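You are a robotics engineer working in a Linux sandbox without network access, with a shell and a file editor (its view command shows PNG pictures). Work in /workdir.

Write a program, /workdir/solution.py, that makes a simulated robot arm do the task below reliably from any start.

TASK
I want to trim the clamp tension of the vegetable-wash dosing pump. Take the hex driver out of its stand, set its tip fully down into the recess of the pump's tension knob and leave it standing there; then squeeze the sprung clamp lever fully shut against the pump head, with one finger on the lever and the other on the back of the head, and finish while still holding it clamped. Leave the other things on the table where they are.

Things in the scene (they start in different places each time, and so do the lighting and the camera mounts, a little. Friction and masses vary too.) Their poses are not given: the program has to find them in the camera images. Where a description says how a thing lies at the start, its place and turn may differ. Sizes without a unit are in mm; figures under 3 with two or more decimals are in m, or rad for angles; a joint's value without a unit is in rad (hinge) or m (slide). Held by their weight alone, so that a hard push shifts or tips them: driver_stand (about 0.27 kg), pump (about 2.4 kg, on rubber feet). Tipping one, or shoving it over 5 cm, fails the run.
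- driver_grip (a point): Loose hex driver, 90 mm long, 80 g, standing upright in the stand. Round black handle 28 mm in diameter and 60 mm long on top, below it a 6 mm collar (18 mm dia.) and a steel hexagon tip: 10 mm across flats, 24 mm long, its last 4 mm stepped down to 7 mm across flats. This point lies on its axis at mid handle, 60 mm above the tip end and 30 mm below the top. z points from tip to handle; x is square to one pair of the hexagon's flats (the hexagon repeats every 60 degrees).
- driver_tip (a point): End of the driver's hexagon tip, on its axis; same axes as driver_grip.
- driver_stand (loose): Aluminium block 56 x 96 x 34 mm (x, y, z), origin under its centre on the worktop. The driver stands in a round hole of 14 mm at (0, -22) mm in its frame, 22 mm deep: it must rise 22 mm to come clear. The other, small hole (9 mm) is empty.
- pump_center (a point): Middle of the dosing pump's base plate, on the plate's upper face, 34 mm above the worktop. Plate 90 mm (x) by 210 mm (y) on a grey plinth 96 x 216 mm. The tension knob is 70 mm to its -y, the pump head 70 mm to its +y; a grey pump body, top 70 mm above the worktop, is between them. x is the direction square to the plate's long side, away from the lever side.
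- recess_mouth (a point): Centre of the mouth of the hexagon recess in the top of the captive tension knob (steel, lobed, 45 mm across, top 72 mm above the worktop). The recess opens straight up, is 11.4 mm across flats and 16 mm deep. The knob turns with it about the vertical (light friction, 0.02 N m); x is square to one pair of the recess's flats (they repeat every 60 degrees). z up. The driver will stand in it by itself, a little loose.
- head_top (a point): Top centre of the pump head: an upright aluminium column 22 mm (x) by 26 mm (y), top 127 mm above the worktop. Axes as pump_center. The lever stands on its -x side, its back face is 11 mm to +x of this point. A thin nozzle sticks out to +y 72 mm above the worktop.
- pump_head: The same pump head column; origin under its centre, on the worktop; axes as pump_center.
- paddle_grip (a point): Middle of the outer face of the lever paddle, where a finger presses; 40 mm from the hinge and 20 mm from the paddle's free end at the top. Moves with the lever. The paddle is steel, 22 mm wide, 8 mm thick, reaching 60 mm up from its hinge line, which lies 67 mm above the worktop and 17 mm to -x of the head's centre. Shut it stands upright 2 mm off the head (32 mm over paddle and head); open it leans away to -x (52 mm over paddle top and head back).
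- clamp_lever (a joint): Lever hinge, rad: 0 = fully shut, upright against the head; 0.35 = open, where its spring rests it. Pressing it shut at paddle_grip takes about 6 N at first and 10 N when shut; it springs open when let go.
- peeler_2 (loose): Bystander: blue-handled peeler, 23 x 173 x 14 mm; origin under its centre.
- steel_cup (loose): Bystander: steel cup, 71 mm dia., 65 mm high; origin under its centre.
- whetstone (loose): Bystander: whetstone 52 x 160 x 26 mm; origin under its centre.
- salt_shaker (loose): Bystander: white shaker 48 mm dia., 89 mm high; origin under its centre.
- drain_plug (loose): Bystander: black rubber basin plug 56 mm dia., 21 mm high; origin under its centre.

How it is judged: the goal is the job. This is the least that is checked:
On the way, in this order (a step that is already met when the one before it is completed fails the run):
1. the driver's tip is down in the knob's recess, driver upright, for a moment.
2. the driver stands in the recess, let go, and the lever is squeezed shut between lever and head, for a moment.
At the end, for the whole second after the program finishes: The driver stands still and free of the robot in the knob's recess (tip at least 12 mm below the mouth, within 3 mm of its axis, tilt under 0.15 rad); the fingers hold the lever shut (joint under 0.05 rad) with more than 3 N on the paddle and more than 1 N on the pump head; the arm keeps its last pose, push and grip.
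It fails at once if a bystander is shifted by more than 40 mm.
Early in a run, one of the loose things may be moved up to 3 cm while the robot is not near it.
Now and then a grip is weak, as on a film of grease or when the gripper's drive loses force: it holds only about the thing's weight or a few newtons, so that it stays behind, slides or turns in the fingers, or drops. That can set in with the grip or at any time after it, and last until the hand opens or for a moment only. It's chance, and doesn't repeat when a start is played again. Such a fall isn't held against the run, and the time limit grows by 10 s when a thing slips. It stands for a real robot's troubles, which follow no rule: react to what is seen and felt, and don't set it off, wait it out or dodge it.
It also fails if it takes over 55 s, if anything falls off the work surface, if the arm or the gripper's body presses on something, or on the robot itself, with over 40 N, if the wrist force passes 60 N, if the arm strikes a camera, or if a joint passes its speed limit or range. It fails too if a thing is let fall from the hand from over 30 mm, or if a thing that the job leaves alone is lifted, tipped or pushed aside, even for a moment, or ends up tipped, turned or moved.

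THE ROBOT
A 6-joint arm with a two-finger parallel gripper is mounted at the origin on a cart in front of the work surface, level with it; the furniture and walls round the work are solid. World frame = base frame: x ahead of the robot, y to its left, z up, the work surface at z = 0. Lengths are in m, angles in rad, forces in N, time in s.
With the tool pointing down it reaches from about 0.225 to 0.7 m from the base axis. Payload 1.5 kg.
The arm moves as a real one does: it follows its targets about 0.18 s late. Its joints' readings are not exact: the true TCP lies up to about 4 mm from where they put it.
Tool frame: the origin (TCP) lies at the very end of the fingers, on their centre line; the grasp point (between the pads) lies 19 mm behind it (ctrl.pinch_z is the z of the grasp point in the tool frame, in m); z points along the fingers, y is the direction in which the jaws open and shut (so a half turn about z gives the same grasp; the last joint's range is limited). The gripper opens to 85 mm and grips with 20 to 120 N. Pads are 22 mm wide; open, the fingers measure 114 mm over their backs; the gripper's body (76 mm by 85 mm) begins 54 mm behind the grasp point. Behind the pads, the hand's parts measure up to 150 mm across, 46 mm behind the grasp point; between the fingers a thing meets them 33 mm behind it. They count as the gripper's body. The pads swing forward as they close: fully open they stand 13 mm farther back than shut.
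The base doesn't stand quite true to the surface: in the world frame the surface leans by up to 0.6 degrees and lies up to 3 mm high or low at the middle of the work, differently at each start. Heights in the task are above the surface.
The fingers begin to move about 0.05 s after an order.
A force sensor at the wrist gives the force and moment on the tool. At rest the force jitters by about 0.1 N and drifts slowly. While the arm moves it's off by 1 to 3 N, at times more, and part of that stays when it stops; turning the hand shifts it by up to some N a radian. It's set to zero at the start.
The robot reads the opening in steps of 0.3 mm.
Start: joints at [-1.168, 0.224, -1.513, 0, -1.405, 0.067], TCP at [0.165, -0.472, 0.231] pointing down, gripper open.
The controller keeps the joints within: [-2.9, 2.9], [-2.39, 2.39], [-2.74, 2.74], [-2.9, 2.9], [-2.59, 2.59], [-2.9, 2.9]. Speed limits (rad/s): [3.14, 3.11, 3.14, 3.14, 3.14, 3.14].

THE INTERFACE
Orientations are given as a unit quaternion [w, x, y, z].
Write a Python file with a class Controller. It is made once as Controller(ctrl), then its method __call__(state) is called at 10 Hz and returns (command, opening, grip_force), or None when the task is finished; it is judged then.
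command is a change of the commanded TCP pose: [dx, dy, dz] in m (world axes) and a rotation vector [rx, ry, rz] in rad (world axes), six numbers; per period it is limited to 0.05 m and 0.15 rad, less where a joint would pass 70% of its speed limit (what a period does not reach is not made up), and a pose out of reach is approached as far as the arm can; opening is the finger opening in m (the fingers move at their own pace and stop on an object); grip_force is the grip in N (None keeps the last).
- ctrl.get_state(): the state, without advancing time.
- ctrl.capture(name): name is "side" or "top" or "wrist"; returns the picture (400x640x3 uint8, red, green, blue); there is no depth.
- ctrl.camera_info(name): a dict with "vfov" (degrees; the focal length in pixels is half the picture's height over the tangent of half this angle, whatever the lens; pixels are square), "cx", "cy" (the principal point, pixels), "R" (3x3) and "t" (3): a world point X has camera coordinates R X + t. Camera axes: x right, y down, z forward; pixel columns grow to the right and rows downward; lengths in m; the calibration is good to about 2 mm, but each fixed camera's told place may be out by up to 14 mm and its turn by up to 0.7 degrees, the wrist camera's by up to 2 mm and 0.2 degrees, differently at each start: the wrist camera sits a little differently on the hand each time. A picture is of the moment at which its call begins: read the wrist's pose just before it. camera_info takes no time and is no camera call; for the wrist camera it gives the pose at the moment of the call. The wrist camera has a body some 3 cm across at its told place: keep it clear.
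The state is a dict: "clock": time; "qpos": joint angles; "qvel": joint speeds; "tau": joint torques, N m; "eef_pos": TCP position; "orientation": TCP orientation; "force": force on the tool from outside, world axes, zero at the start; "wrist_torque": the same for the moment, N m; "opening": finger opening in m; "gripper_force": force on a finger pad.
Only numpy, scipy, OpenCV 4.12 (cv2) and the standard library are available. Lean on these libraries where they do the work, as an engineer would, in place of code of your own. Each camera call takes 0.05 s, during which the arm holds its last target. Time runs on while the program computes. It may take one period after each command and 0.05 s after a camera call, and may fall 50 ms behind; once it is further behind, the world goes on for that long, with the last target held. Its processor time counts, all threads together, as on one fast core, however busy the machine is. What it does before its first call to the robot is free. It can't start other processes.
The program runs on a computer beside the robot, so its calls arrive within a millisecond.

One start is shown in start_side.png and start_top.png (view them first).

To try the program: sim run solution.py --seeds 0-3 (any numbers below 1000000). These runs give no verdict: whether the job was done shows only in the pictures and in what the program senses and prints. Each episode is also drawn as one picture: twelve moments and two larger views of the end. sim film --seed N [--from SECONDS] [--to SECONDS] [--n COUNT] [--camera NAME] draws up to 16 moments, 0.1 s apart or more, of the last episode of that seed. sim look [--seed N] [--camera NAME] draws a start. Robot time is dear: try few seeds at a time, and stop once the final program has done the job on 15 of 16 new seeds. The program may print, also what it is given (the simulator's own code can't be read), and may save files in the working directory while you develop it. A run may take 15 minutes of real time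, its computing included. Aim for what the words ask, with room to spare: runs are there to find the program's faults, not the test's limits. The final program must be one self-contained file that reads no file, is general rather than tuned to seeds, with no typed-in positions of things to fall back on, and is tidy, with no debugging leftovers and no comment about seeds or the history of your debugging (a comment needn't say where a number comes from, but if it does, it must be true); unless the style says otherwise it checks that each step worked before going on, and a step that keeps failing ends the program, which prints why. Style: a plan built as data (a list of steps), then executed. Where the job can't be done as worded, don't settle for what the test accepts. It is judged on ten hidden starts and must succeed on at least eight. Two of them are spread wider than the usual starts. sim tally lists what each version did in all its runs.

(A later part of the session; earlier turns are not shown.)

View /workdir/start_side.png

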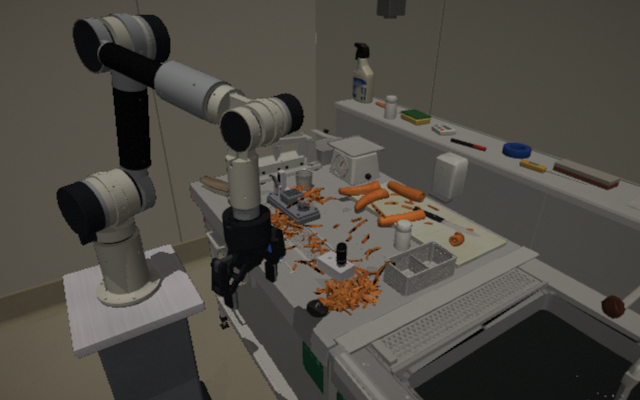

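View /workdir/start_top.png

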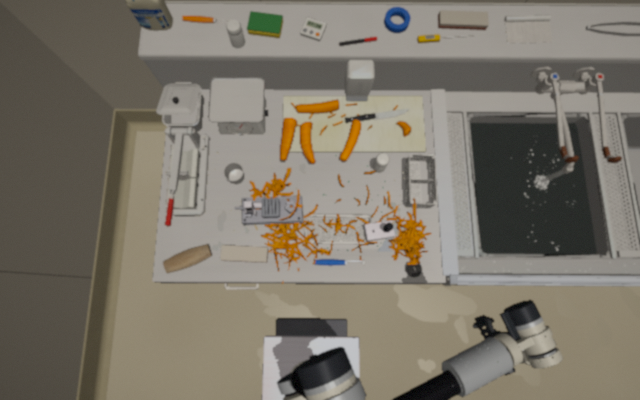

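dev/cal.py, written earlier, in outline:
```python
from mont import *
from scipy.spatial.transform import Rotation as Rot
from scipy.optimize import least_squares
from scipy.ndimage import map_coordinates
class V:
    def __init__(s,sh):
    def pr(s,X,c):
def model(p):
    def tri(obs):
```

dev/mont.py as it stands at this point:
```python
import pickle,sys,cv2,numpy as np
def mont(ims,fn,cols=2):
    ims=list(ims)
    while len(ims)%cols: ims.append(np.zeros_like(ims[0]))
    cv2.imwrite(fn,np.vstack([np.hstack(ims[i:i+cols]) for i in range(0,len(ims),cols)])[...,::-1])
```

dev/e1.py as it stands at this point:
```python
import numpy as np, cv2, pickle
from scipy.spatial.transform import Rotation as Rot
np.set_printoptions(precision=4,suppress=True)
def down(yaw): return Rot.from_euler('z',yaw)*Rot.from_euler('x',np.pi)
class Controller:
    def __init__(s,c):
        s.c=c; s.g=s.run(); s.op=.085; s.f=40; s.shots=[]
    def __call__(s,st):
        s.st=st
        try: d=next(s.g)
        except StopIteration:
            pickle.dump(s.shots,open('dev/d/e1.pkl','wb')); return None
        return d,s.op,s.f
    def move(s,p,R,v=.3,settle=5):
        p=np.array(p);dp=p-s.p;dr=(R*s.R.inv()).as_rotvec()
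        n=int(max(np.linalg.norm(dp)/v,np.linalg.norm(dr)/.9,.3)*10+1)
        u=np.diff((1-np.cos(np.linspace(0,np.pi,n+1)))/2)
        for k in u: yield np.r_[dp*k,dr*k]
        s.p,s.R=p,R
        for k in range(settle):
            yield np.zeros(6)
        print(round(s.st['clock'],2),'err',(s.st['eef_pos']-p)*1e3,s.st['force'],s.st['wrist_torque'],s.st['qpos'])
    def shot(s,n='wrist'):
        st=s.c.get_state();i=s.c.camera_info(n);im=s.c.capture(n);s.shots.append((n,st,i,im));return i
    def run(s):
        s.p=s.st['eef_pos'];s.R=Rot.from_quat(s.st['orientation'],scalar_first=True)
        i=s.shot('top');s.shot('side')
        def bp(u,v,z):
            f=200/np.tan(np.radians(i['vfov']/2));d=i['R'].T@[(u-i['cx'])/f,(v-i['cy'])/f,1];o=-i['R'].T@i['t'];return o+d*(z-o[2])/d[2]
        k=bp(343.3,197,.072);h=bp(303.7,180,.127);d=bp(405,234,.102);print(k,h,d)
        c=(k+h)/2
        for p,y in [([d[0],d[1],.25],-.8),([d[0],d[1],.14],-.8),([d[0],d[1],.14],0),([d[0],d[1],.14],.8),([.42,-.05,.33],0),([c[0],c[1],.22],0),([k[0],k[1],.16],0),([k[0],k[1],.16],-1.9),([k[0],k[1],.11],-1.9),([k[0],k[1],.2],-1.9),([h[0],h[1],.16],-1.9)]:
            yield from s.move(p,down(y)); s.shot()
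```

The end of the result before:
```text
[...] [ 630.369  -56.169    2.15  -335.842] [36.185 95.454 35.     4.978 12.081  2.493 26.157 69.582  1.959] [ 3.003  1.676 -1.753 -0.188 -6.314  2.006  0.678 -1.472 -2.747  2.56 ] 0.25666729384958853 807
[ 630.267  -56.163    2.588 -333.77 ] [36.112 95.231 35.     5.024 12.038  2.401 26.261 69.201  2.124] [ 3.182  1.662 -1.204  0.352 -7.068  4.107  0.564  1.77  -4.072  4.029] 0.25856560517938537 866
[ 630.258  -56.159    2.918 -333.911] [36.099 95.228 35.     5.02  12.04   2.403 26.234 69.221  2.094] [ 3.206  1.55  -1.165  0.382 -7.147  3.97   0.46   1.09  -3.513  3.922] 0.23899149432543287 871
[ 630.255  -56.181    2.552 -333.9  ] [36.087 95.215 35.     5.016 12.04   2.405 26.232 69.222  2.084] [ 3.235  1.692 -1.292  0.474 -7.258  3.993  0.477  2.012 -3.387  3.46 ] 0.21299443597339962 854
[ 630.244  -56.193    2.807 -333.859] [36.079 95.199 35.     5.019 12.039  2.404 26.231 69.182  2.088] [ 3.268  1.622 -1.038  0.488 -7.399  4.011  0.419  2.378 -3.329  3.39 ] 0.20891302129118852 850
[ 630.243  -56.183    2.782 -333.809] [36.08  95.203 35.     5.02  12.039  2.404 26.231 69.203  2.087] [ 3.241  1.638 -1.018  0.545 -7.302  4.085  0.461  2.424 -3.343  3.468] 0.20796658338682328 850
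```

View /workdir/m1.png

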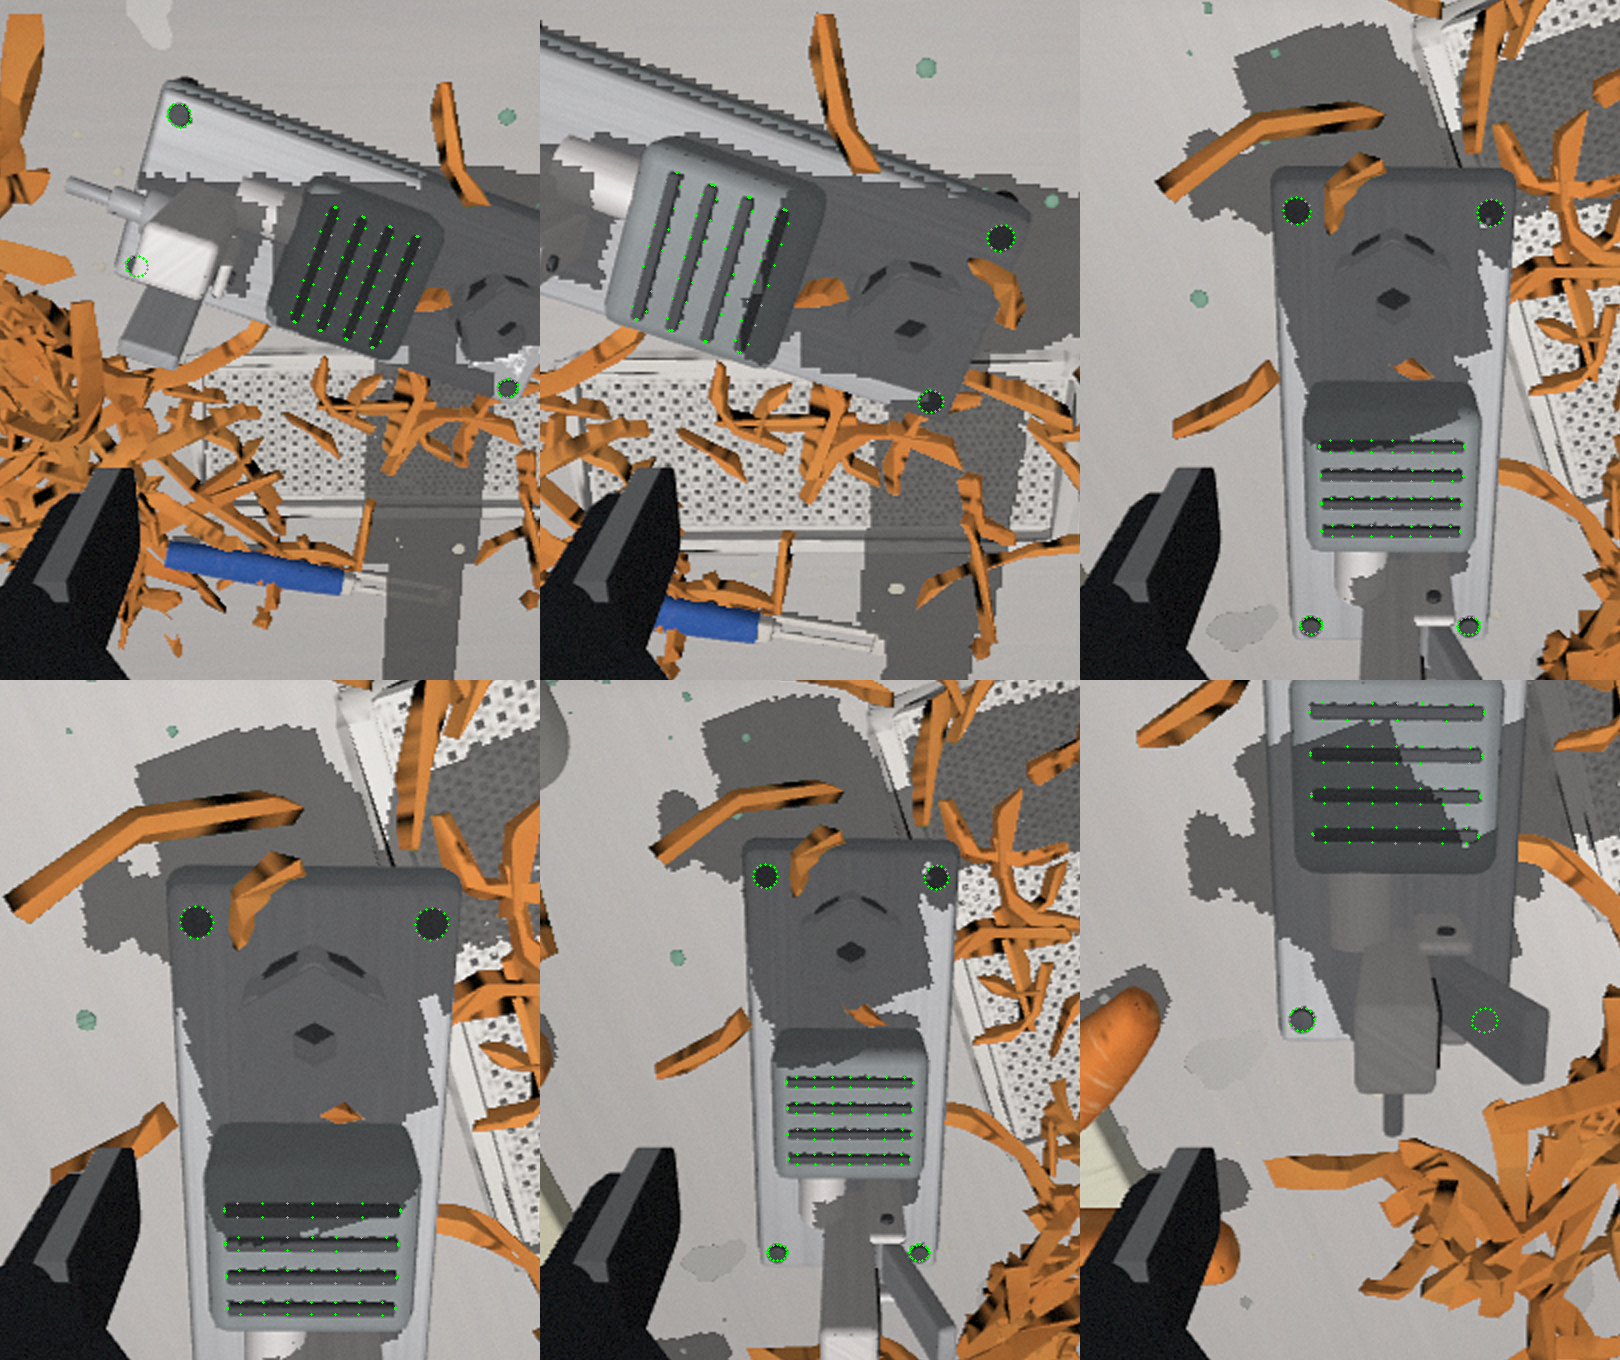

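```bash
cd /workdir/dev; cat > t.py <<'E'
from cal import *
# handle top centre by silhouette
def sil(p,v):
    a=np.linspace(0,2*np.pi,64);c=np.c_[np.cos(a),np.sin(a),0*a]*.014
    u=v.pr(np.vstack([c+p*1e-3,c+p*1e-3-[0,0,.06]]),np.array([3.24,1.64,-1,.5,-7.3,4,.46,2.4]));return u
def sup(u):
    a=np.linspace(0,2*np.pi,24,endpoint=False);return (u@np.array([np.cos(a),np.sin(a)])).max(0)
o=[]
for k,s in((2,(322,178)),(3,(326,230)),(4,(328,230)),(5,(330,233))):
    v=V(S[k]);m=cv2.morphologyEx((v.g<50).astype(np.uint8),cv2.MORPH_CLOSE,np.ones((3,3)));m=cv2.morphologyEx(m,cv2.MORPH_OPEN,cv2.getStructuringElement(2,(25,25)));n,l=cv2.connectedComponents(m);o.append((v,sup(np.argwhere(l==l[s[1],s[0]])[:,::-1])+.3))
r=least_squares(lambda p:np.hstack([sup(sil(p,v))-s for v,s in o]),[472,-305,102],loss='soft_l1');print(r.x,np.abs(r.fun).mean())
print(np.array([630.24,-56.18])+70*np.array([np.sin(-.3338),-np.cos(-.3338)]))
E
python3 t.py
```

```text
[ 473.213 -306.04    95.005] 1.9794345361420682
[ 607.306 -122.316]
```

```bash
cd /workdir/dev; cat >> t.py <<'E'
print(r.fun.reshape(4,-1).round(1))
out=[]
for v,s in o:
    im=cv2.resize(np.clip(v.im*2.,0,255).astype(np.uint8),None,fx=4,fy=4,interpolation=cv2.INTER_CUBIC)
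    for u in sil(r.x,v): cv2.circle(im,tuple(np.round(u*4+1.5).astype(int)),1,(0,255,0),-1)
    out.append(im[560:1080,1100:1500])
mont(out,'../m1.png',4)
E
python3 t.py
```

View /workdir/m1.png

```text
[ 473.213 -306.04    95.005] 1.9794345361420682
[ 607.306 -122.316]
[[ 1.8  1.9  2.4  2.5  2.   2.1  1.9  1.6  1.2  1.3  0.9  0.6  1.   0.4  1.7  2.4  2.7  3.3  3.6  3.5  3.1  2.9  2.2  1. ]
 [ 3.   2.5  2.3  1.8  1.1  0.6  0.1 -0.  -0.2 -0.1 -0.5 -0.8 -0.   0.3  2.   3.4  3.5  4.4  5.1  5.2  4.9  4.7  3.6  1.9]
 [-0.1  0.2  1.1  0.5  0.2  0.1  0.5  0.1  0.4  1.1  0.9  0.4  0.3  1.2  2.5  3.2  3.7  4.1  4.4  4.1  3.6  3.2  2.   0.1]
 [ 0.3 -0.3 -0.  -0.  -0.3 -0.2  0.4  0.7  1.   1.5  1.8  1.1  1.1  3.1  5.2  5.7  5.2  5.2  5.1  4.3  3.5  3.2  1.5 -1.1]]
```

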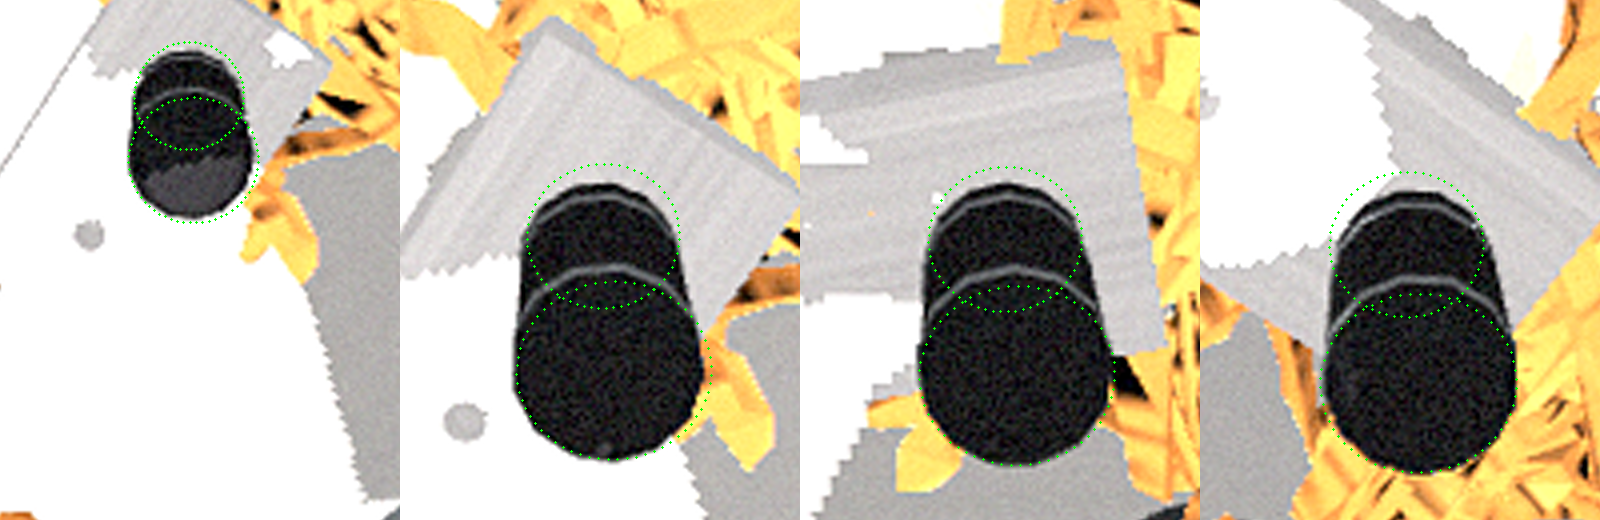

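```bash
cd /workdir; python3 - <<'E'
s=open('dev/e1.py').read().replace('e1.pkl','e2.pkl')
s=s[:s.index("        i=s.shot('top')")]+'''
        d=np.array([.4732,-.306,0]);k=np.array([.6073,-.1223,0]);Z=np.array([0,0,1.]);R=down(-1.9)
        def log(t): print(t,round(s.st['clock'],2),'cmd',s.p*1e3,'e',(s.st['eef_pos']-s.p)*1e3,s.st['force'].round(2),s.st['wrist_torque'].round(3),round(s.st['opening'],4),round(s.st['gripper_force'],1))
        yield from s.move(d+[-.02,0,.2],down(-.5))
        yield from s.move(d+[.0,0,.135],down(-1.9)*Rot.from_euler('y',-.75)); s.shot()
        yield from s.move(d+[-.02,-.06,.1],down(-1.9)*Rot.from_euler('y',-.75)); s.shot()
        yield from s.move(d+[.0,0,.15],down(-1.9)*Rot.from_euler('y',-.75),settle=0)
        yield from s.move(d+Z*.14,R); s.shot()
        s.op=.05
        yield from s.move(d+Z*.061,R,v=.1); s.shot()
        s.op=0
        for i in range(8): yield np.zeros(6); log('g')
        s.shot()
        yield from s.move(d+Z*.15,R,v=.1); s.shot();s.shot('side')
        yield from s.move(k+Z*.15,R,v=.2); s.shot()
        yield from s.move(k+Z*.124+[.012,0,0],R,v=.1,settle=8); s.shot()
        def push(n):
            f0=s.st['force'][2]
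            for i in range(n):
                if s.st['force'][2]-f0>6: break
                s.p=s.p-Z*.0003; yield np.r_[-Z*.0003,0,0,0]; log('p')
            for i in range(8): yield np.zeros(6); log('h')
            s.shot()
        yield from push(30)
        yield from s.move(k+Z*.126+[.012,0,0],R,v=.1,settle=0)
        yield from s.move(k+Z*.124,R,v=.1,settle=8); s.shot()
        yield from push(50)
'''
s=s.replace('precision=4','precision=3,linewidth=200')
open('dev/e2.py','w').write(s)
E
sim run dev/e2.py --seeds 0; cd dev;  python3 -c "
from mont import *
S=pickle.load(open('d/e2.pkl','rb'))
def cr(i,u,v,h,g=1.6): 
    im=S[i][3][v-h:v+h,u-h:u+h]; return cv2.resize(np.clip(im*g,0,255).astype(np.uint8),(520,520),interpolation=cv2.INTER_CUBIC)
mont([cr(0,325,300,100),cr(1,325,215,100),cr(4,325,270,100),cr(5,325,270,100),cr(7,325,270,100),cr(8,325,270,100),cr(9,325,270,100),cr(10,325,270,100),cr(11,325,270,100)],'../m1.png',3)"
```

View /workdir/m1.png

```text
seed 0: ran (20.3 s)
  peaks (forces smoothed over 0.04 s; joint_speed as a share of its limit): {'wrist_N': 15.73, 'joint_speed': 0.33}
  printed:
    1.7 err [-0.183 -0.89   0.868] [-2.307 -0.341 -0.16 ] [-0.02   0.076  0.022] [-0.535  0.368 -1.406  0.    -1.365 -0.033]
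    4.0 err [ 0.239 -0.169  0.893] [ 1.354 -1.265  1.906] [-0.409  0.061 -0.056] [-0.856  0.775 -1.104  0.632 -1.675  0.974]
    4.95 err [0.636 0.342 0.926] [ 1.769 -1.28   1.893] [-0.428  0.076 -0.053] [-0.934  0.921 -0.951  0.603 -1.723  0.918]
    5.4 err [-11.289 -26.98  -20.911] [0.555 0.211 0.36 ] [-0.391  0.033 -0.052] [-0.894  0.828 -1.036  0.616 -1.713  0.959]
    6.8 err [-0.217 -0.682  0.415] [ 1.666 -0.95  -0.054] [-0.027 -0.067  0.012] [-0.516  0.46  -1.428  0.    -1.254  1.385]
    8.15 err [ 0.215 -0.346  0.911] [ 1.694 -0.963  0.097] [-0.024 -0.057  0.009] [-0.515  0.546 -1.506 -0.001 -1.089  1.386]
    g 8.3 cmd [ 473.2 -306.    61. ] e [ 0.147 -0.304  0.711] [ 1.97 -1.02 -0.07] [-0.029 -0.075 -0.   ] 0.044 0.0
    g 8.4 cmd [ 473.2 -306.    61. ] e [ 0.117 -0.285  0.641] [ 1.82 -1.08  0.11] [-0.037 -0.057 -0.012] 0.0293 0.0
    g 8.5 cmd [ 473.2 -306.    61. ] e [ 0.139 -0.385  0.716] [ 1.88 -0.29  4.19] [ 0.122 -0.039  0.01 ] 0.027 39.6
    g 8.6 cmd [ 473.2 -306.    61. ] e [ 0.142 -0.386  0.718] [ 1.81 -0.37  4.27] [ 0.131 -0.072  0.002] 0.027 39.6
    g 8.7 cmd [ 473.2 -306.    61. ] e [ 0.141 -0.388  0.719] [ 1.87 -0.36  4.21] [ 0.127 -0.071 -0.007] 0.027 39.6
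    g 8.8 cmd [ 473.2 -306.    61. ] e [ 0.142 -0.387  0.721] [ 1.83 -0.4   4.25] [ 0.131 -0.048 -0.019] 0.027 39.6
    g 8.9 cmd [ 473.2 -306.    61. ] e [ 0.141 -0.386  0.716] [ 1.74 -0.37  4.19] [ 0.119 -0.046  0.009] 0.027 39.6
    g 9.0 cmd [ 473.2 -306.    61. ] e [ 0.14  -0.386  0.719] [ 1.8  -0.38  4.23] [ 0.129 -0.048 -0.005] 0.027 39.6
    10.45 err [-0.097 -0.295  0.23 ] [ 1.798 -0.836 -0.978] [-0.036 -0.064 -0.001] [-0.515  0.451 -1.417 -0.002 -1.274  1.386]
    12.25 err [-0.159 -0.873  0.821] [ 1.851 -0.801 -0.864] [-0.028 -0.058  0.002] [-0.146  0.608 -1.19  -0.002 -1.344  1.755]
    13.5 err [ 0.04  -0.369  0.63 ] [ 1.721 -0.974 -0.742] [-0.031 -0.051 -0.003] [-0.142  0.662 -1.171 -0.002 -1.308  1.758]
    p 13.65 cmd [ 619.3 -122.3  123.7] e [ 0.065 -0.371  0.89 ] [ 1.66 -0.92 -0.74] [-0.015 -0.056  0.011] 0.027 39.4
    p 13.75 cmd [ 619.3 -122.3  123.4] e [ 0.15  -0.377  1.112] [ 1.64 -0.93 -0.64] [-0.02  -0.086 -0.004] 0.027 39.4
    p 13.85 cmd [ 619.3 -122.3  123.1] e [ 0.275 -0.397  1.277] [ 1.66 -0.97 -0.68] [-0.029 -0.061  0.002] 0.027 39.4
    p 13.95 cmd [ 619.3 -122.3  122.8] e [ 0.412 -0.419  1.432] [ 1.44 -0.94 -0.59] [-0.03  -0.068  0.013] 0.027 39.4
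    p 14.05 cmd [ 619.3 -122.3  122.5] e [ 0.559 -0.439  1.578] [ 1.57 -0.75 -0.69] [-0.01  -0.07   0.001] 0.027 39.4
    p 14.15 cmd [ 619.3 -122.3  122.2] e [ 0.711 -0.459  1.732] [ 1.65 -0.59 -0.69] [-0.027 -0.059  0.003] 0.027 39.4
    p 14.25 cmd [ 619.3 -122.3  121.9] e [ 0.864 -0.479  1.885] [ 1.73 -0.96 -0.67] [-0.015 -0.059  0.007] 0.027 39.4
    p 14.35 cmd [ 619.3 -122.3  121.6] e [ 1.017 -0.503  2.034] [ 1.74 -0.95 -0.66] [-0.029 -0.08  -0.005] 0.027 39.4
    p 14.45 cmd [ 619.3 -122.3  121.3] e [ 1.165 -0.524  2.183] [ 1.68 -0.93 -0.77] [-0.026 -0.06   0.026] 0.027 39.4
    p 14.55 cmd [ 619.3 -122.3  121. ] e [ 1.315 -0.549  2.331] [ 1.75 -0.94 -0.57] [-0.038 -0.054  0.008] 0.027 39.4
    p 14.65 cmd [ 619.3 -122.3  120.7] e [ 1.418 -0.563  2.589] [ 1.31 -1.03  0.8 ] [-0.028  0.026 -0.002] 0.027 39.6
    p 14.75 cmd [ 619.3 -122.3  120.4] e [ 1.448 -0.579  2.705] [ 1.58 -0.98  6.94] [-0.003 -0.049  0.007] 0.027 40.1
    h 14.85 cmd [ 619.3 -122.3  120.4] e [ 1.464 -0.588  2.648] [ 1.36 -0.88  8.47] [ 0.011  0.021 -0.006] 0.027 40.4
    h 14.95 cmd [ 619.3 -122.3  120.4] e [ 1.476 -0.588  2.637] [ 1.18 -0.8   8.88] [0.019 0.072 0.004] 0.027 40.4
    h 15.05 cmd [ 619.3 -122.3  120.4] e [ 1.481 -0.593  2.626] [ 1.18 -0.8   9.21] [ 0.034  0.086 -0.007] 0.027 40.5
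    h 15.15 cmd [ 619.3 -122.3  120.4] e [ 1.483 -0.593  2.624] [ 1.   -0.74  9.19] [ 0.043  0.094 -0.004] 0.027 40.5
    h 15.25 cmd [ 619.3 -122.3  120.4] e [ 1.481 -0.589  2.621] [ 1.11 -0.71  9.34] [0.034 0.083 0.002] 0.027 40.5
    h 15.35 cmd [ 619.3 -122.3  120.4] e [ 1.481 -0.592  2.618] [ 1.1  -0.83  9.37] [0.036 0.097 0.001] 0.027 40.5
    h 15.45 cmd [ 619.3 -122.3  120.4] e [ 1.478 -0.591  2.622] [ 1.17 -0.69  9.32] [ 0.035  0.103 -0.002] 0.027 40.5
    h 15.55 cmd [ 619.3 -122.3  120.4] e [ 1.483 -0.59   2.62 ] [ 1.1  -0.85  9.23] [ 0.043  0.096 -0.007] 0.027 40.5
    16.0 err [ 1.482 -0.589 -2.976] [ 1.202 -0.768  9.313] [ 0.034  0.107 -0.001] [-0.142  0.664 -1.172 -0.002 -1.302  1.758]
    17.2 err [ 1.658  1.078 -1.693] [ 3.583 -1.824  8.4  ] [-0.183 -0.467 -0.001] [-0.142  0.634 -1.22  -0.002 -1.289  1.758]
    p 17.35 cmd [ 607.3 -122.3  123.7] e [ 1.652  1.077 -1.399] [ 3.63 -1.76  8.33] [-0.18  -0.488 -0.007] 0.027 40.5
    p 17.45 cmd [ 607.3 -122.3  123.4] e [ 1.587  1.097 -1.153] [ 3.15 -1.55  8.77] [-0.146 -0.377  0.001] 0.027 40.5
    p 17.55 cmd [ 607.3 -122.3  123.1] e [ 1.57   1.099 -0.946] [ 2.77 -1.25  9.12] [-0.097 -0.248  0.004] 0.027 40.6
    p 17.65 cmd [ 607.3 -122.3  122.8] e [ 1.609  1.09  -0.736] [ 2.56 -1.39 10.16] [-0.092 -0.234  0.015] 0.027 40.7
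    p 17.75 cmd [ 607.3 -122.3  122.5] e [ 1.638  1.084 -0.511] [ 2.26 -1.39 11.06] [-0.082 -0.19  -0.009] 0.027 40.8
    p 17.85 cmd [ 607.3 -122.3  122.2] e [ 1.667  1.076 -0.287] [ 2.06 -1.19 11.83] [-0.066 -0.119 -0.006] 0.027 40.9
    p 17.95 cmd [ 607.3 -122.3  121.9] e [ 1.693  1.076 -0.068] [ 1.74 -1.05 12.9 ] [-0.055 -0.06  -0.003] 0.027 41.0
    p 18.05 cmd [ 607.3 -122.3  121.6] e [1.718 1.071 0.156] [ 1.55 -1.24 13.76] [-0.049 -0.012  0.002] 0.027 41.1
    p 18.15 cmd [ 607.3 -122.3  121.3] e [1.739 1.059 0.382] [ 1.31 -1.2  14.54] [-0.027  0.054 -0.001] 0.027 41.1
    h 18.25 cmd [ 607.3 -122.3  121.3] e [1.758 1.058 0.309] [ 0.98 -1.28 15.26] [-0.02   0.096  0.008] 0.027 41.2
    h 18.35 cmd [ 607.3 -122.3  121.3] e [1.77  1.054 0.268] [ 1.08 -1.2  15.52] [-0.036  0.126 -0.004] 0.027 41.2
    h 18.45 cmd [ 607.3 -122.3  121.3] e [1.773 1.055 0.247] [ 0.92 -1.23 15.61] [-0.022  0.125 -0.001] 0.027 41.3
    h 18.55 cmd [ 607.3 -122.3  121.3] e [1.774 1.056 0.237] [ 1.02 -1.16 15.69] [-0.028  0.136  0.009] 0.027 41.3
    h 18.65 cmd [ 607.3 -122.3  121.3] e [1.778 1.057 0.24 ] [ 1.   -1.14 15.6 ] [-0.03   0.129 -0.003] 0.027 41.3
    h 18.75 cmd [ 607.3 -122.3  121.3] e [1.776 1.051 0.236] [ 1.   -1.18 15.66] [-0.028  0.14  -0.005] 0.027 41.3
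    h 18.85 cmd [ 607.3 -122.3  121.3] e [1.778 1.053 0.238] [ 0.99 -1.22 15.72] [-0.031  0.142  0.017] 0.027 41.3
    h 18.95 cmd [ 607.3 -122.3  121.3] e [1.774 1.052 0.232] [ 0.98 -1.16 15.65] [-0.036  0.133 -0.006] 0.027 41.3
seed 0 drawn, picture: /workdir/pics/film_3_0.png
1 run
```

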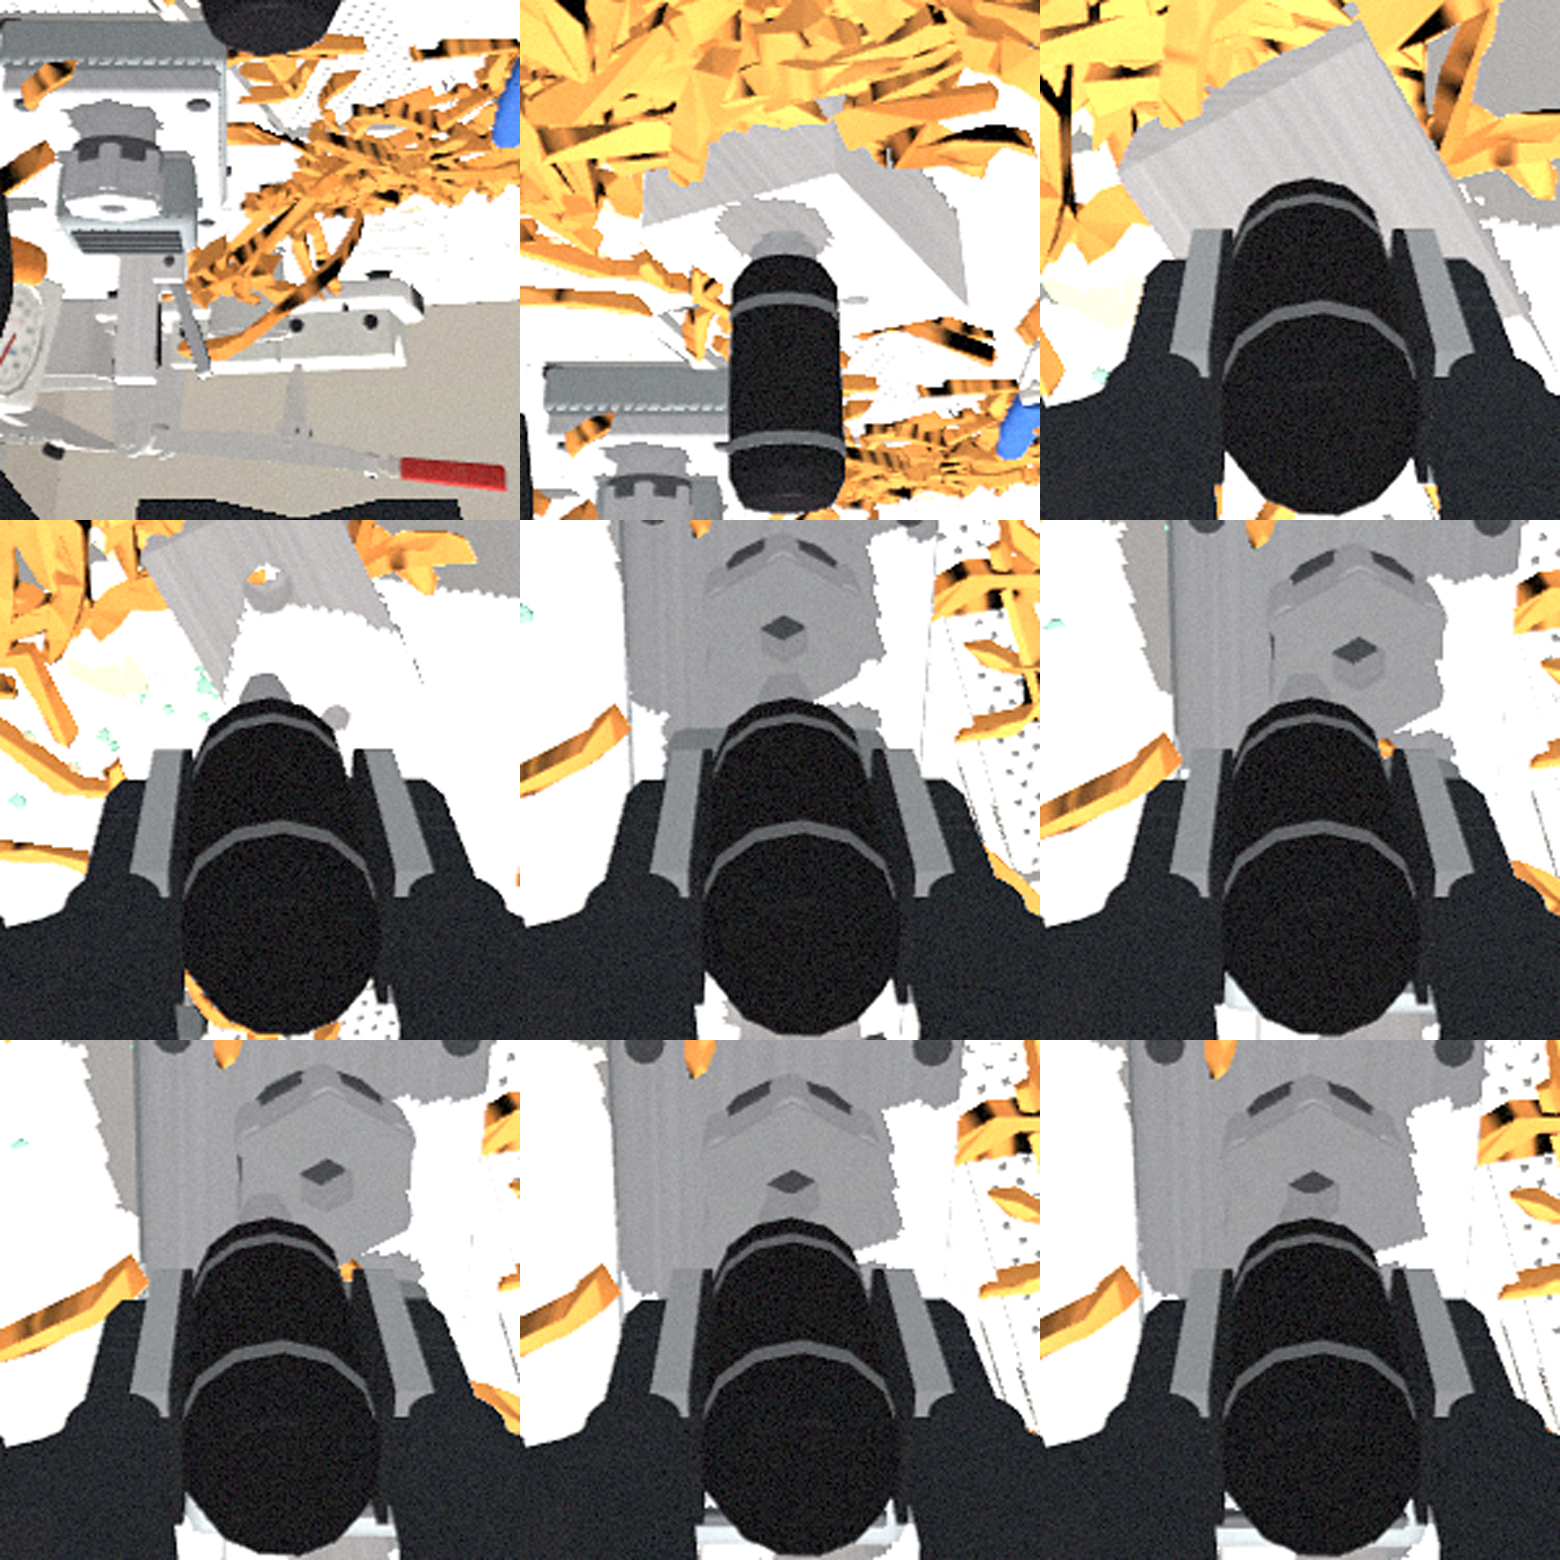

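```bash
cd /workdir; python3 - <<'E'
s=open('dev/e1.py').read().replace('e1.pkl','e3.pkl')
s=s[:s.index("        i=s.shot('top')")]+'''
        k=np.array([.6073,-.1223,0]);Z=np.array([0,0,1.]);R=down(-1.9)
        yield from s.move(k+Z*.2,R,v=.4,settle=0)
        yield from s.move(k+Z*.125,R,settle=8)
        p0=s.st['eef_pos'];q0=s.st['qpos'];c=np.zeros(3)
        for d,n in [((0,0,-.3),12),((0,0,0),6),((0,0,1.4),4),((0,0,0),10),((0,0,-1),6),((0,0,0),6),((1,0,0),1),((0,0,0),6),((-1,0,0),1),((0,0,0),6),((0,1,0),1),((0,0,0),6),((0,-.2,0),10),((0,0,0),5)]:
            for i in range(n):
                c+=d; yield np.r_[np.array(d)*1e-3,0,0,0]
                print(c,(s.st['eef_pos']-p0)*1e3,(s.st['qpos']-q0)*1e3,s.st['tau'][:3])
'''
s=s.replace('precision=4','precision=2,linewidth=200')
open('dev/e3.py','w').write(s)
E
sim run dev/e3.py --seeds 0
```

```text
seed 0: ran (12.0 s)
  peaks (forces smoothed over 0.04 s; joint_speed as a share of its limit): {'wrist_N': 1.31, 'joint_speed': 0.51}
  printed:
    1.5 err [-44.71 -38.18   6.71] [ 3.17  1.04 -0.15] [ 0.03 -0.12 -0.  ] [-0.22  0.47 -1.26  0.   -1.41  1.65]
    2.7 err [-25.21 -20.27   2.57] [ 1.85 -0.82 -0.23] [-0.03 -0.08 -0.  ] [-0.18  0.57 -1.31 -0.   -1.27  1.72]
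    [ 0.   0.  -0.3] [-0.04  0.01 -0.13] [ 0.01  0.11 -0.15  0.    0.13  0.01] [  5.72 -12.83   5.24]
    [ 0.   0.  -0.6] [-0.06  0.02 -0.33] [ 0.01  0.29 -0.4   0.    0.49  0.01] [  5.71 -12.82   5.26]
    [ 0.   0.  -0.9] [-0.08  0.02 -0.63] [ 0.01  0.54 -0.74  0.    1.    0.01] [  5.72 -12.87   5.27]
    [ 0.   0.  -1.2] [-0.1   0.02 -0.93] [ 0.01  0.81 -1.1   0.01  1.58  0.01] [  5.71 -12.89   5.26]
    [ 0.   0.  -1.5] [-0.11  0.03 -1.24] [ 0.01  1.08 -1.46 -0.    2.18  0.01] [  5.71 -12.88   5.27]
    [ 0.   0.  -1.8] [-0.14 -0.22 -1.5 ] [ 0.01  1.34 -1.81 -0.84  2.8   0.01] [  5.7  -12.89   5.27]
    [ 0.   0.  -2.1] [-0.14 -0.22 -1.8 ] [ 0.01  1.6  -2.17 -0.84  3.41  0.01] [  5.7  -12.88   5.26]
    [ 0.   0.  -2.4] [-0.14 -0.22 -2.1 ] [ 0.01  1.86 -2.53 -0.84  4.03  0.01] [  5.7  -12.89   5.27]
    [ 0.   0.  -2.7] [-0.14 -0.22 -2.41] [ 0.01  2.13 -2.89 -0.84  4.64  0.01] [  5.69 -12.9    5.25]
    [ 0.  0. -3.] [-0.14 -0.22 -2.71] [ 0.01  2.39 -3.23 -0.84  5.26  0.01] [  5.69 -12.9    5.25]
    [ 0.   0.  -3.3] [-0.14 -0.22 -3.01] [ 0.01  2.65 -3.59 -0.84  5.88  0.01] [  5.7  -12.92   5.25]
    [ 0.   0.  -3.6] [-0.14 -0.22 -3.31] [ 0.01  2.92 -3.94 -0.84  6.49  0.01] [  5.68 -12.88   5.26]
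    [ 0.   0.  -3.6] [-0.15 -0.21 -3.59] [ 0.01  3.17 -4.26 -0.84  7.04  0.01] [  5.71 -13.02   5.31]
    [ 0.   0.  -3.6] [-0.16 -0.22 -3.74] [ 0.01  3.31 -4.44 -0.84  7.34  0.01] [  5.7  -13.05   5.28]
    [ 0.   0.  -3.6] [-0.15 -0.22 -3.79] [ 0.01  3.35 -4.49 -0.84  7.46  0.01] [  5.7  -12.96   5.28]
    [ 0.   0.  -3.6] [-0.14 -0.22 -3.8 ] [ 0.01  3.35 -4.51 -0.84  7.52  0.01] [  5.68 -12.96   5.25]
    [ 0.   0.  -3.6] [-0.14 -0.22 -3.81] [ 0.01  3.36 -4.52 -0.84  7.53  0.01] [  5.69 -12.95   5.28]
    [ 0.   0.  -3.6] [-0.14 -0.22 -3.8 ] [ 0.01  3.36 -4.52 -0.84  7.54  0.01] [  5.7  -12.93   5.27]
    [ 0.   0.  -2.2] [-0.14 -0.22 -3.81] [ 0.02  3.36 -4.52 -0.84  7.54  0.01] [  5.67 -14.19   5.94]
    [ 0.   0.  -0.8] [-0.14 -0.22 -3.81] [ 0.01  3.36 -4.53 -0.84  7.54  0.01] [  5.68 -17.58   8.1 ]
    [0.  0.  0.6] [-0.14 -0.22 -3.81] [ 0.01  3.36 -4.52 -0.84  7.54  0.01] [  5.68 -22.57  11.46]
    [0. 0. 2.] [-0.51 -0.15 -3.81] [ 0.01  3.36 -4.52 -0.85  6.3   0.  ] [  5.66 -29.08  15.92]
    [0. 0. 2.] [-1.98  0.12 -3.8 ] [ 0.01  3.36 -4.53 -0.84  1.48  0.01] [  5.69 -35.8   20.75]
    [0. 0. 2.] [-1.89  0.11 -3.01] [ 0.01  3.35 -2.59 -0.84 -0.98  0.01] [  5.68 -41.41  19.48]
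    [0. 0. 2.] [-1.11 -0.04 -1.25] [ 0.01  1.93 -0.34 -0.84 -2.24  0.01] [  5.68 -38.94  19.12]
    [0. 0. 2.] [-0.62 -0.13  0.23] [ 0.02  0.22  0.8  -0.84 -2.97  0.01] [  5.67 -38.09  19.19]
    [0. 0. 2.] [-0.41 -0.17  0.96] [ 0.01 -0.66  1.31 -0.84 -3.37  0.01] [  5.66 -38.31  19.36]
    [0. 0. 2.] [-0.31 -0.19  1.31] [ 0.01 -1.04  1.59 -0.84 -3.59  0.01] [  5.67 -38.56  19.39]
    [0. 0. 2.] [-0.24 -0.2   1.5 ] [ 0.01 -1.23  1.77 -0.84 -3.73  0.01] [  5.67 -38.61  19.39]
    [0. 0. 2.] [-0.2  -0.21  1.62] [ 0.01 -1.35  1.89 -0.84 -3.81  0.01] [  5.64 -38.62  19.42]
    [0. 0. 2.] [-0.17 -0.21  1.69] [ 0.01 -1.42  1.97 -0.84 -3.85  0.01] [  5.66 -38.63  19.4 ]
    [0. 0. 2.] [-0.16 -0.22  1.73] [ 0.01 -1.46  2.01 -0.84 -3.89  0.  ] [  5.65 -38.63  19.44]
    [0. 0. 1.] [-0.16 -0.22  1.73] [ 0.01 -1.46  2.02 -0.84 -3.9   0.01] [  5.66 -37.85  18.94]
    [0. 0. 0.] [-0.16 -0.21  1.73] [ 0.01 -1.46  2.02 -0.84 -3.89  0.01] [  5.65 -35.53  17.42]
    [ 0.  0. -1.] [-0.16 -0.22  1.74] [ 0.01 -1.47  2.02 -0.84 -3.9   0.01] [  5.65 -32.03  15.03]
    [ 0.  0. -2.] [-0.16 -0.22  1.73] [ 0.01 -1.46  2.02 -0.84 -3.9   0.01] [  5.66 -27.44  11.82]
    [ 0.  0. -3.] [ 0.63 -0.36  1.74] [ 0.01 -1.47  2.02 -0.84 -1.29  0.01] [  5.65 -21.8    7.89]
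    [ 0.  0. -4.] [ 1.73 -0.52  1.72] [-0.   -1.48  1.97 -0.66  2.37  0.01] [  5.64 -15.01   3.92]
    [ 0.  0. -4.] [ 1.51 -0.27  0.59] [ 0.01 -1.32 -0.5   0.04  5.09  0.  ] [  5.64 -10.44   5.22]
    [ 0.  0. -4.] [ 0.75 -0.12 -1.44] [ 0.01  0.52 -2.79  0.04  6.62  0.01] [  5.64 -13.     5.62]
    [ 0.  0. -4.] [ 0.32 -0.04 -2.86] [ 0.01  2.17 -3.84  0.03  7.43  0.01] [  5.62 -13.54   5.45]
    [ 0.  0. -4.] [ 0.14 -0.01 -3.51] [ 0.01  2.95 -4.3   0.03  7.85  0.01] [  5.63 -13.22   5.33]
    [ 0.  0. -4.] [ 0.05  0.01 -3.82] [ 0.01  3.3  -4.56  0.04  8.06  0.01] [  5.63 -13.03   5.28]
    [ 0.  0. -4.] [-0.01  0.02 -4.  ] [ 0.01  3.48 -4.73  0.04  8.18  0.01] [  5.64 -12.99   5.28]
    [ 1.  0. -4.] [-0.06  0.03 -4.18] [ 0.01  3.75 -4.77  0.04  8.21  0.01] [  5.83 -11.89   6.85]
    [ 1.  0. -4.] [-0.22  0.06 -4.88] [ 0.01  4.91 -4.78  0.04  8.21  0.  ] [  6.12 -12.96  10.14]
    [ 1.  0. -4.] [-0.36  0.09 -5.51] [ 0.01  5.96 -4.78  0.04  8.21  0.41] [  6.35 -13.5   12.88]
    [ 1.  0. -4.] [-0.41  0.09 -5.71] [ 0.01  6.3  -4.77  0.03  8.21  0.41] [  6.5  -13.2   15.39]
    [ 1.  0. -4.] [-0.42  0.1  -5.74] [ 0.01  6.35 -4.78  0.03  8.21  0.41] [  6.71 -13.02  17.84]
    [ 1.  0. -4.] [-0.42  0.09 -5.74] [ 0.01  6.35 -4.77  0.03  8.21  0.41] [  6.93 -12.99  20.25]
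    [ 1.  0. -4.] [ 0.01  0.01 -5.36] [ 0.01  6.4  -3.77  0.04  8.21  0.41] [  7.11 -13.13  19.48]
    [ 0.  0. -4.] [ 0.59  0.18 -4.88] [ 0.46  6.4  -2.59  0.04  8.21  0.41] [  5.51 -15.77  18.49]
    [ 0.  0. -4.] [ 0.61  0.29 -4.89] [ 0.65  6.4  -2.6   0.03  8.21  0.41] [  5.46 -20.43  16.06]
    [ 0.  0. -4.] [ 0.61  0.29 -4.89] [ 0.64  6.41 -2.59  0.03  8.21  0.41] [  5.03 -23.97  14.18]
    [ 0.  0. -4.] [ 0.61  0.29 -4.89] [ 0.65  6.4  -2.6   0.04  8.21  0.41] [  4.61 -27.32  12.53]
    [ 0.  0. -4.] [ 0.61  0.29 -4.88] [ 0.65  6.4  -2.59  0.04  8.21  0.41] [  4.2  -30.66  10.94]
    [ 0.  0. -4.] [ 0.61  0.29 -4.89] [ 0.65  6.41 -2.6   0.04  8.21  0.41] [  3.77 -33.99   9.37]
    [ 0.  0. -4.] [ 0.61  0.29 -4.89] [ 0.65  6.41 -2.59  0.04  8.21  0.41] [  3.31 -37.34   7.84]
    [ 0.  1. -4.] [ 0.61  0.29 -4.88] [ 0.65  6.4  -2.59  0.03  8.21  0.41] [  3.96 -41.36   5.86]
    [ 0.  1. -4.] [ 0.72  0.27 -4.29] [ 0.65  5.35 -2.68  0.03  8.22  0.41] [  5.09 -38.94   4.27]
    [ 0.  1. -4.] [ 0.24  0.36 -4.12] [ 0.65  4.04 -4.2   0.03  8.21  0.41] [  5.72 -38.21   5.43]
    [ 0.  1. -4.] [-0.09  0.42 -4.17] [ 0.65  3.5  -5.12  0.03  8.21  1.09] [  6.37 -38.52   5.37]
    [ 0.  1. -4.] [-0.21  0.45 -4.2 ] [ 0.65  3.31 -5.46  0.04  8.21  1.33] [  7.02 -38.67   5.28]
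    [ 0.  1. -4.] [-0.21  0.76 -4.22] [ 1.17  3.22 -5.66  0.04  8.21  1.46] [  5.65 -38.69   5.26]
    [ 0.  1. -4.] [-0.18  1.06 -4.23] [ 1.67  3.15 -5.79  0.04  8.21  1.53] [  5.61 -38.68   5.25]
    [ 0.   0.8 -4. ] [-0.19  1.13 -4.24] [ 1.78  3.12 -5.84  0.03  8.21  1.56] [  5.6  -38.63   5.31]
    [ 0.   0.6 -4. ] [-0.18  1.13 -4.24] [ 1.77  3.12 -5.84  0.04  8.22  1.56] [  5.13 -38.35   5.46]
    [ 0.   0.4 -4. ] [-0.18  1.13 -4.24] [ 1.78  3.12 -5.84  0.04  8.21  1.56] [  4.49 -37.92   5.75]
    [ 0.   0.2 -4. ] [-0.19  1.13 -4.24] [ 1.78  3.12 -5.85  0.04  8.21  1.56] [  3.46 -37.29   6.19]
    [ 0.  0. -4.] [-0.19  1.13 -4.24] [ 1.78  3.12 -5.85  0.04  8.21  1.55] [  2.21 -36.47   6.77]
    [ 0.  -0.2 -4. ] [-0.19  1.13 -4.24] [ 1.77  3.12 -5.85  0.04  8.21  1.55] [  0.72 -35.52   7.45]
    [ 0.  -0.4 -4. ] [-0.19  1.13 -4.24] [ 1.78  3.12 -5.85  0.03  8.21  1.56] [ -0.97 -34.39   8.28]
    [ 0.  -0.6 -4. ] [-0.19  1.13 -4.24] [ 1.78  3.12 -5.85  0.03  8.21  0.48] [ -2.88 -33.09   9.25]
    [ 0.  -0.8 -4. ] [-0.19  1.13 -4.24] [ 1.78  3.12 -5.85  0.03  8.21 -0.15] [ -5.01 -31.64  10.29]
    [ 0. -1. -4.] [-0.19  1.13 -4.24] [ 1.78  3.13 -5.84  0.04  8.21 -0.68] [ -7.38 -30.02  11.5 ]
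    [ 0. -1. -4.] [-0.32  0.56 -4.24] [ 0.81  3.12 -5.84  0.04  8.21 -1.1 ] [ -6.02 -28.4   12.74]
    [ 0. -1. -4.] [-0.48 -0.1  -4.23] [-0.34  3.12 -5.84  0.04  8.21 -1.34] [ -5.87 -26.77  13.93]
    [ 0. -1. -4.] [-0.59 -0.51 -4.24] [-1.03  3.12 -5.85  0.04  8.21 -1.47] [ -5.91 -25.2   15.09]
    [ 0. -1. -4.] [-0.64 -0.71 -4.24] [-1.39  3.12 -5.85  0.03  8.21 -1.53] [ -5.96 -23.64  16.26]
    [ 0. -1. -4.] [-0.66 -0.8  -4.24] [-1.54  3.12 -5.85  0.03  8.21 -1.57] [ -5.99 -22.05  17.43]
seed 0 drawn, picture: /workdir/pics/film_4_0.png
1 run
```

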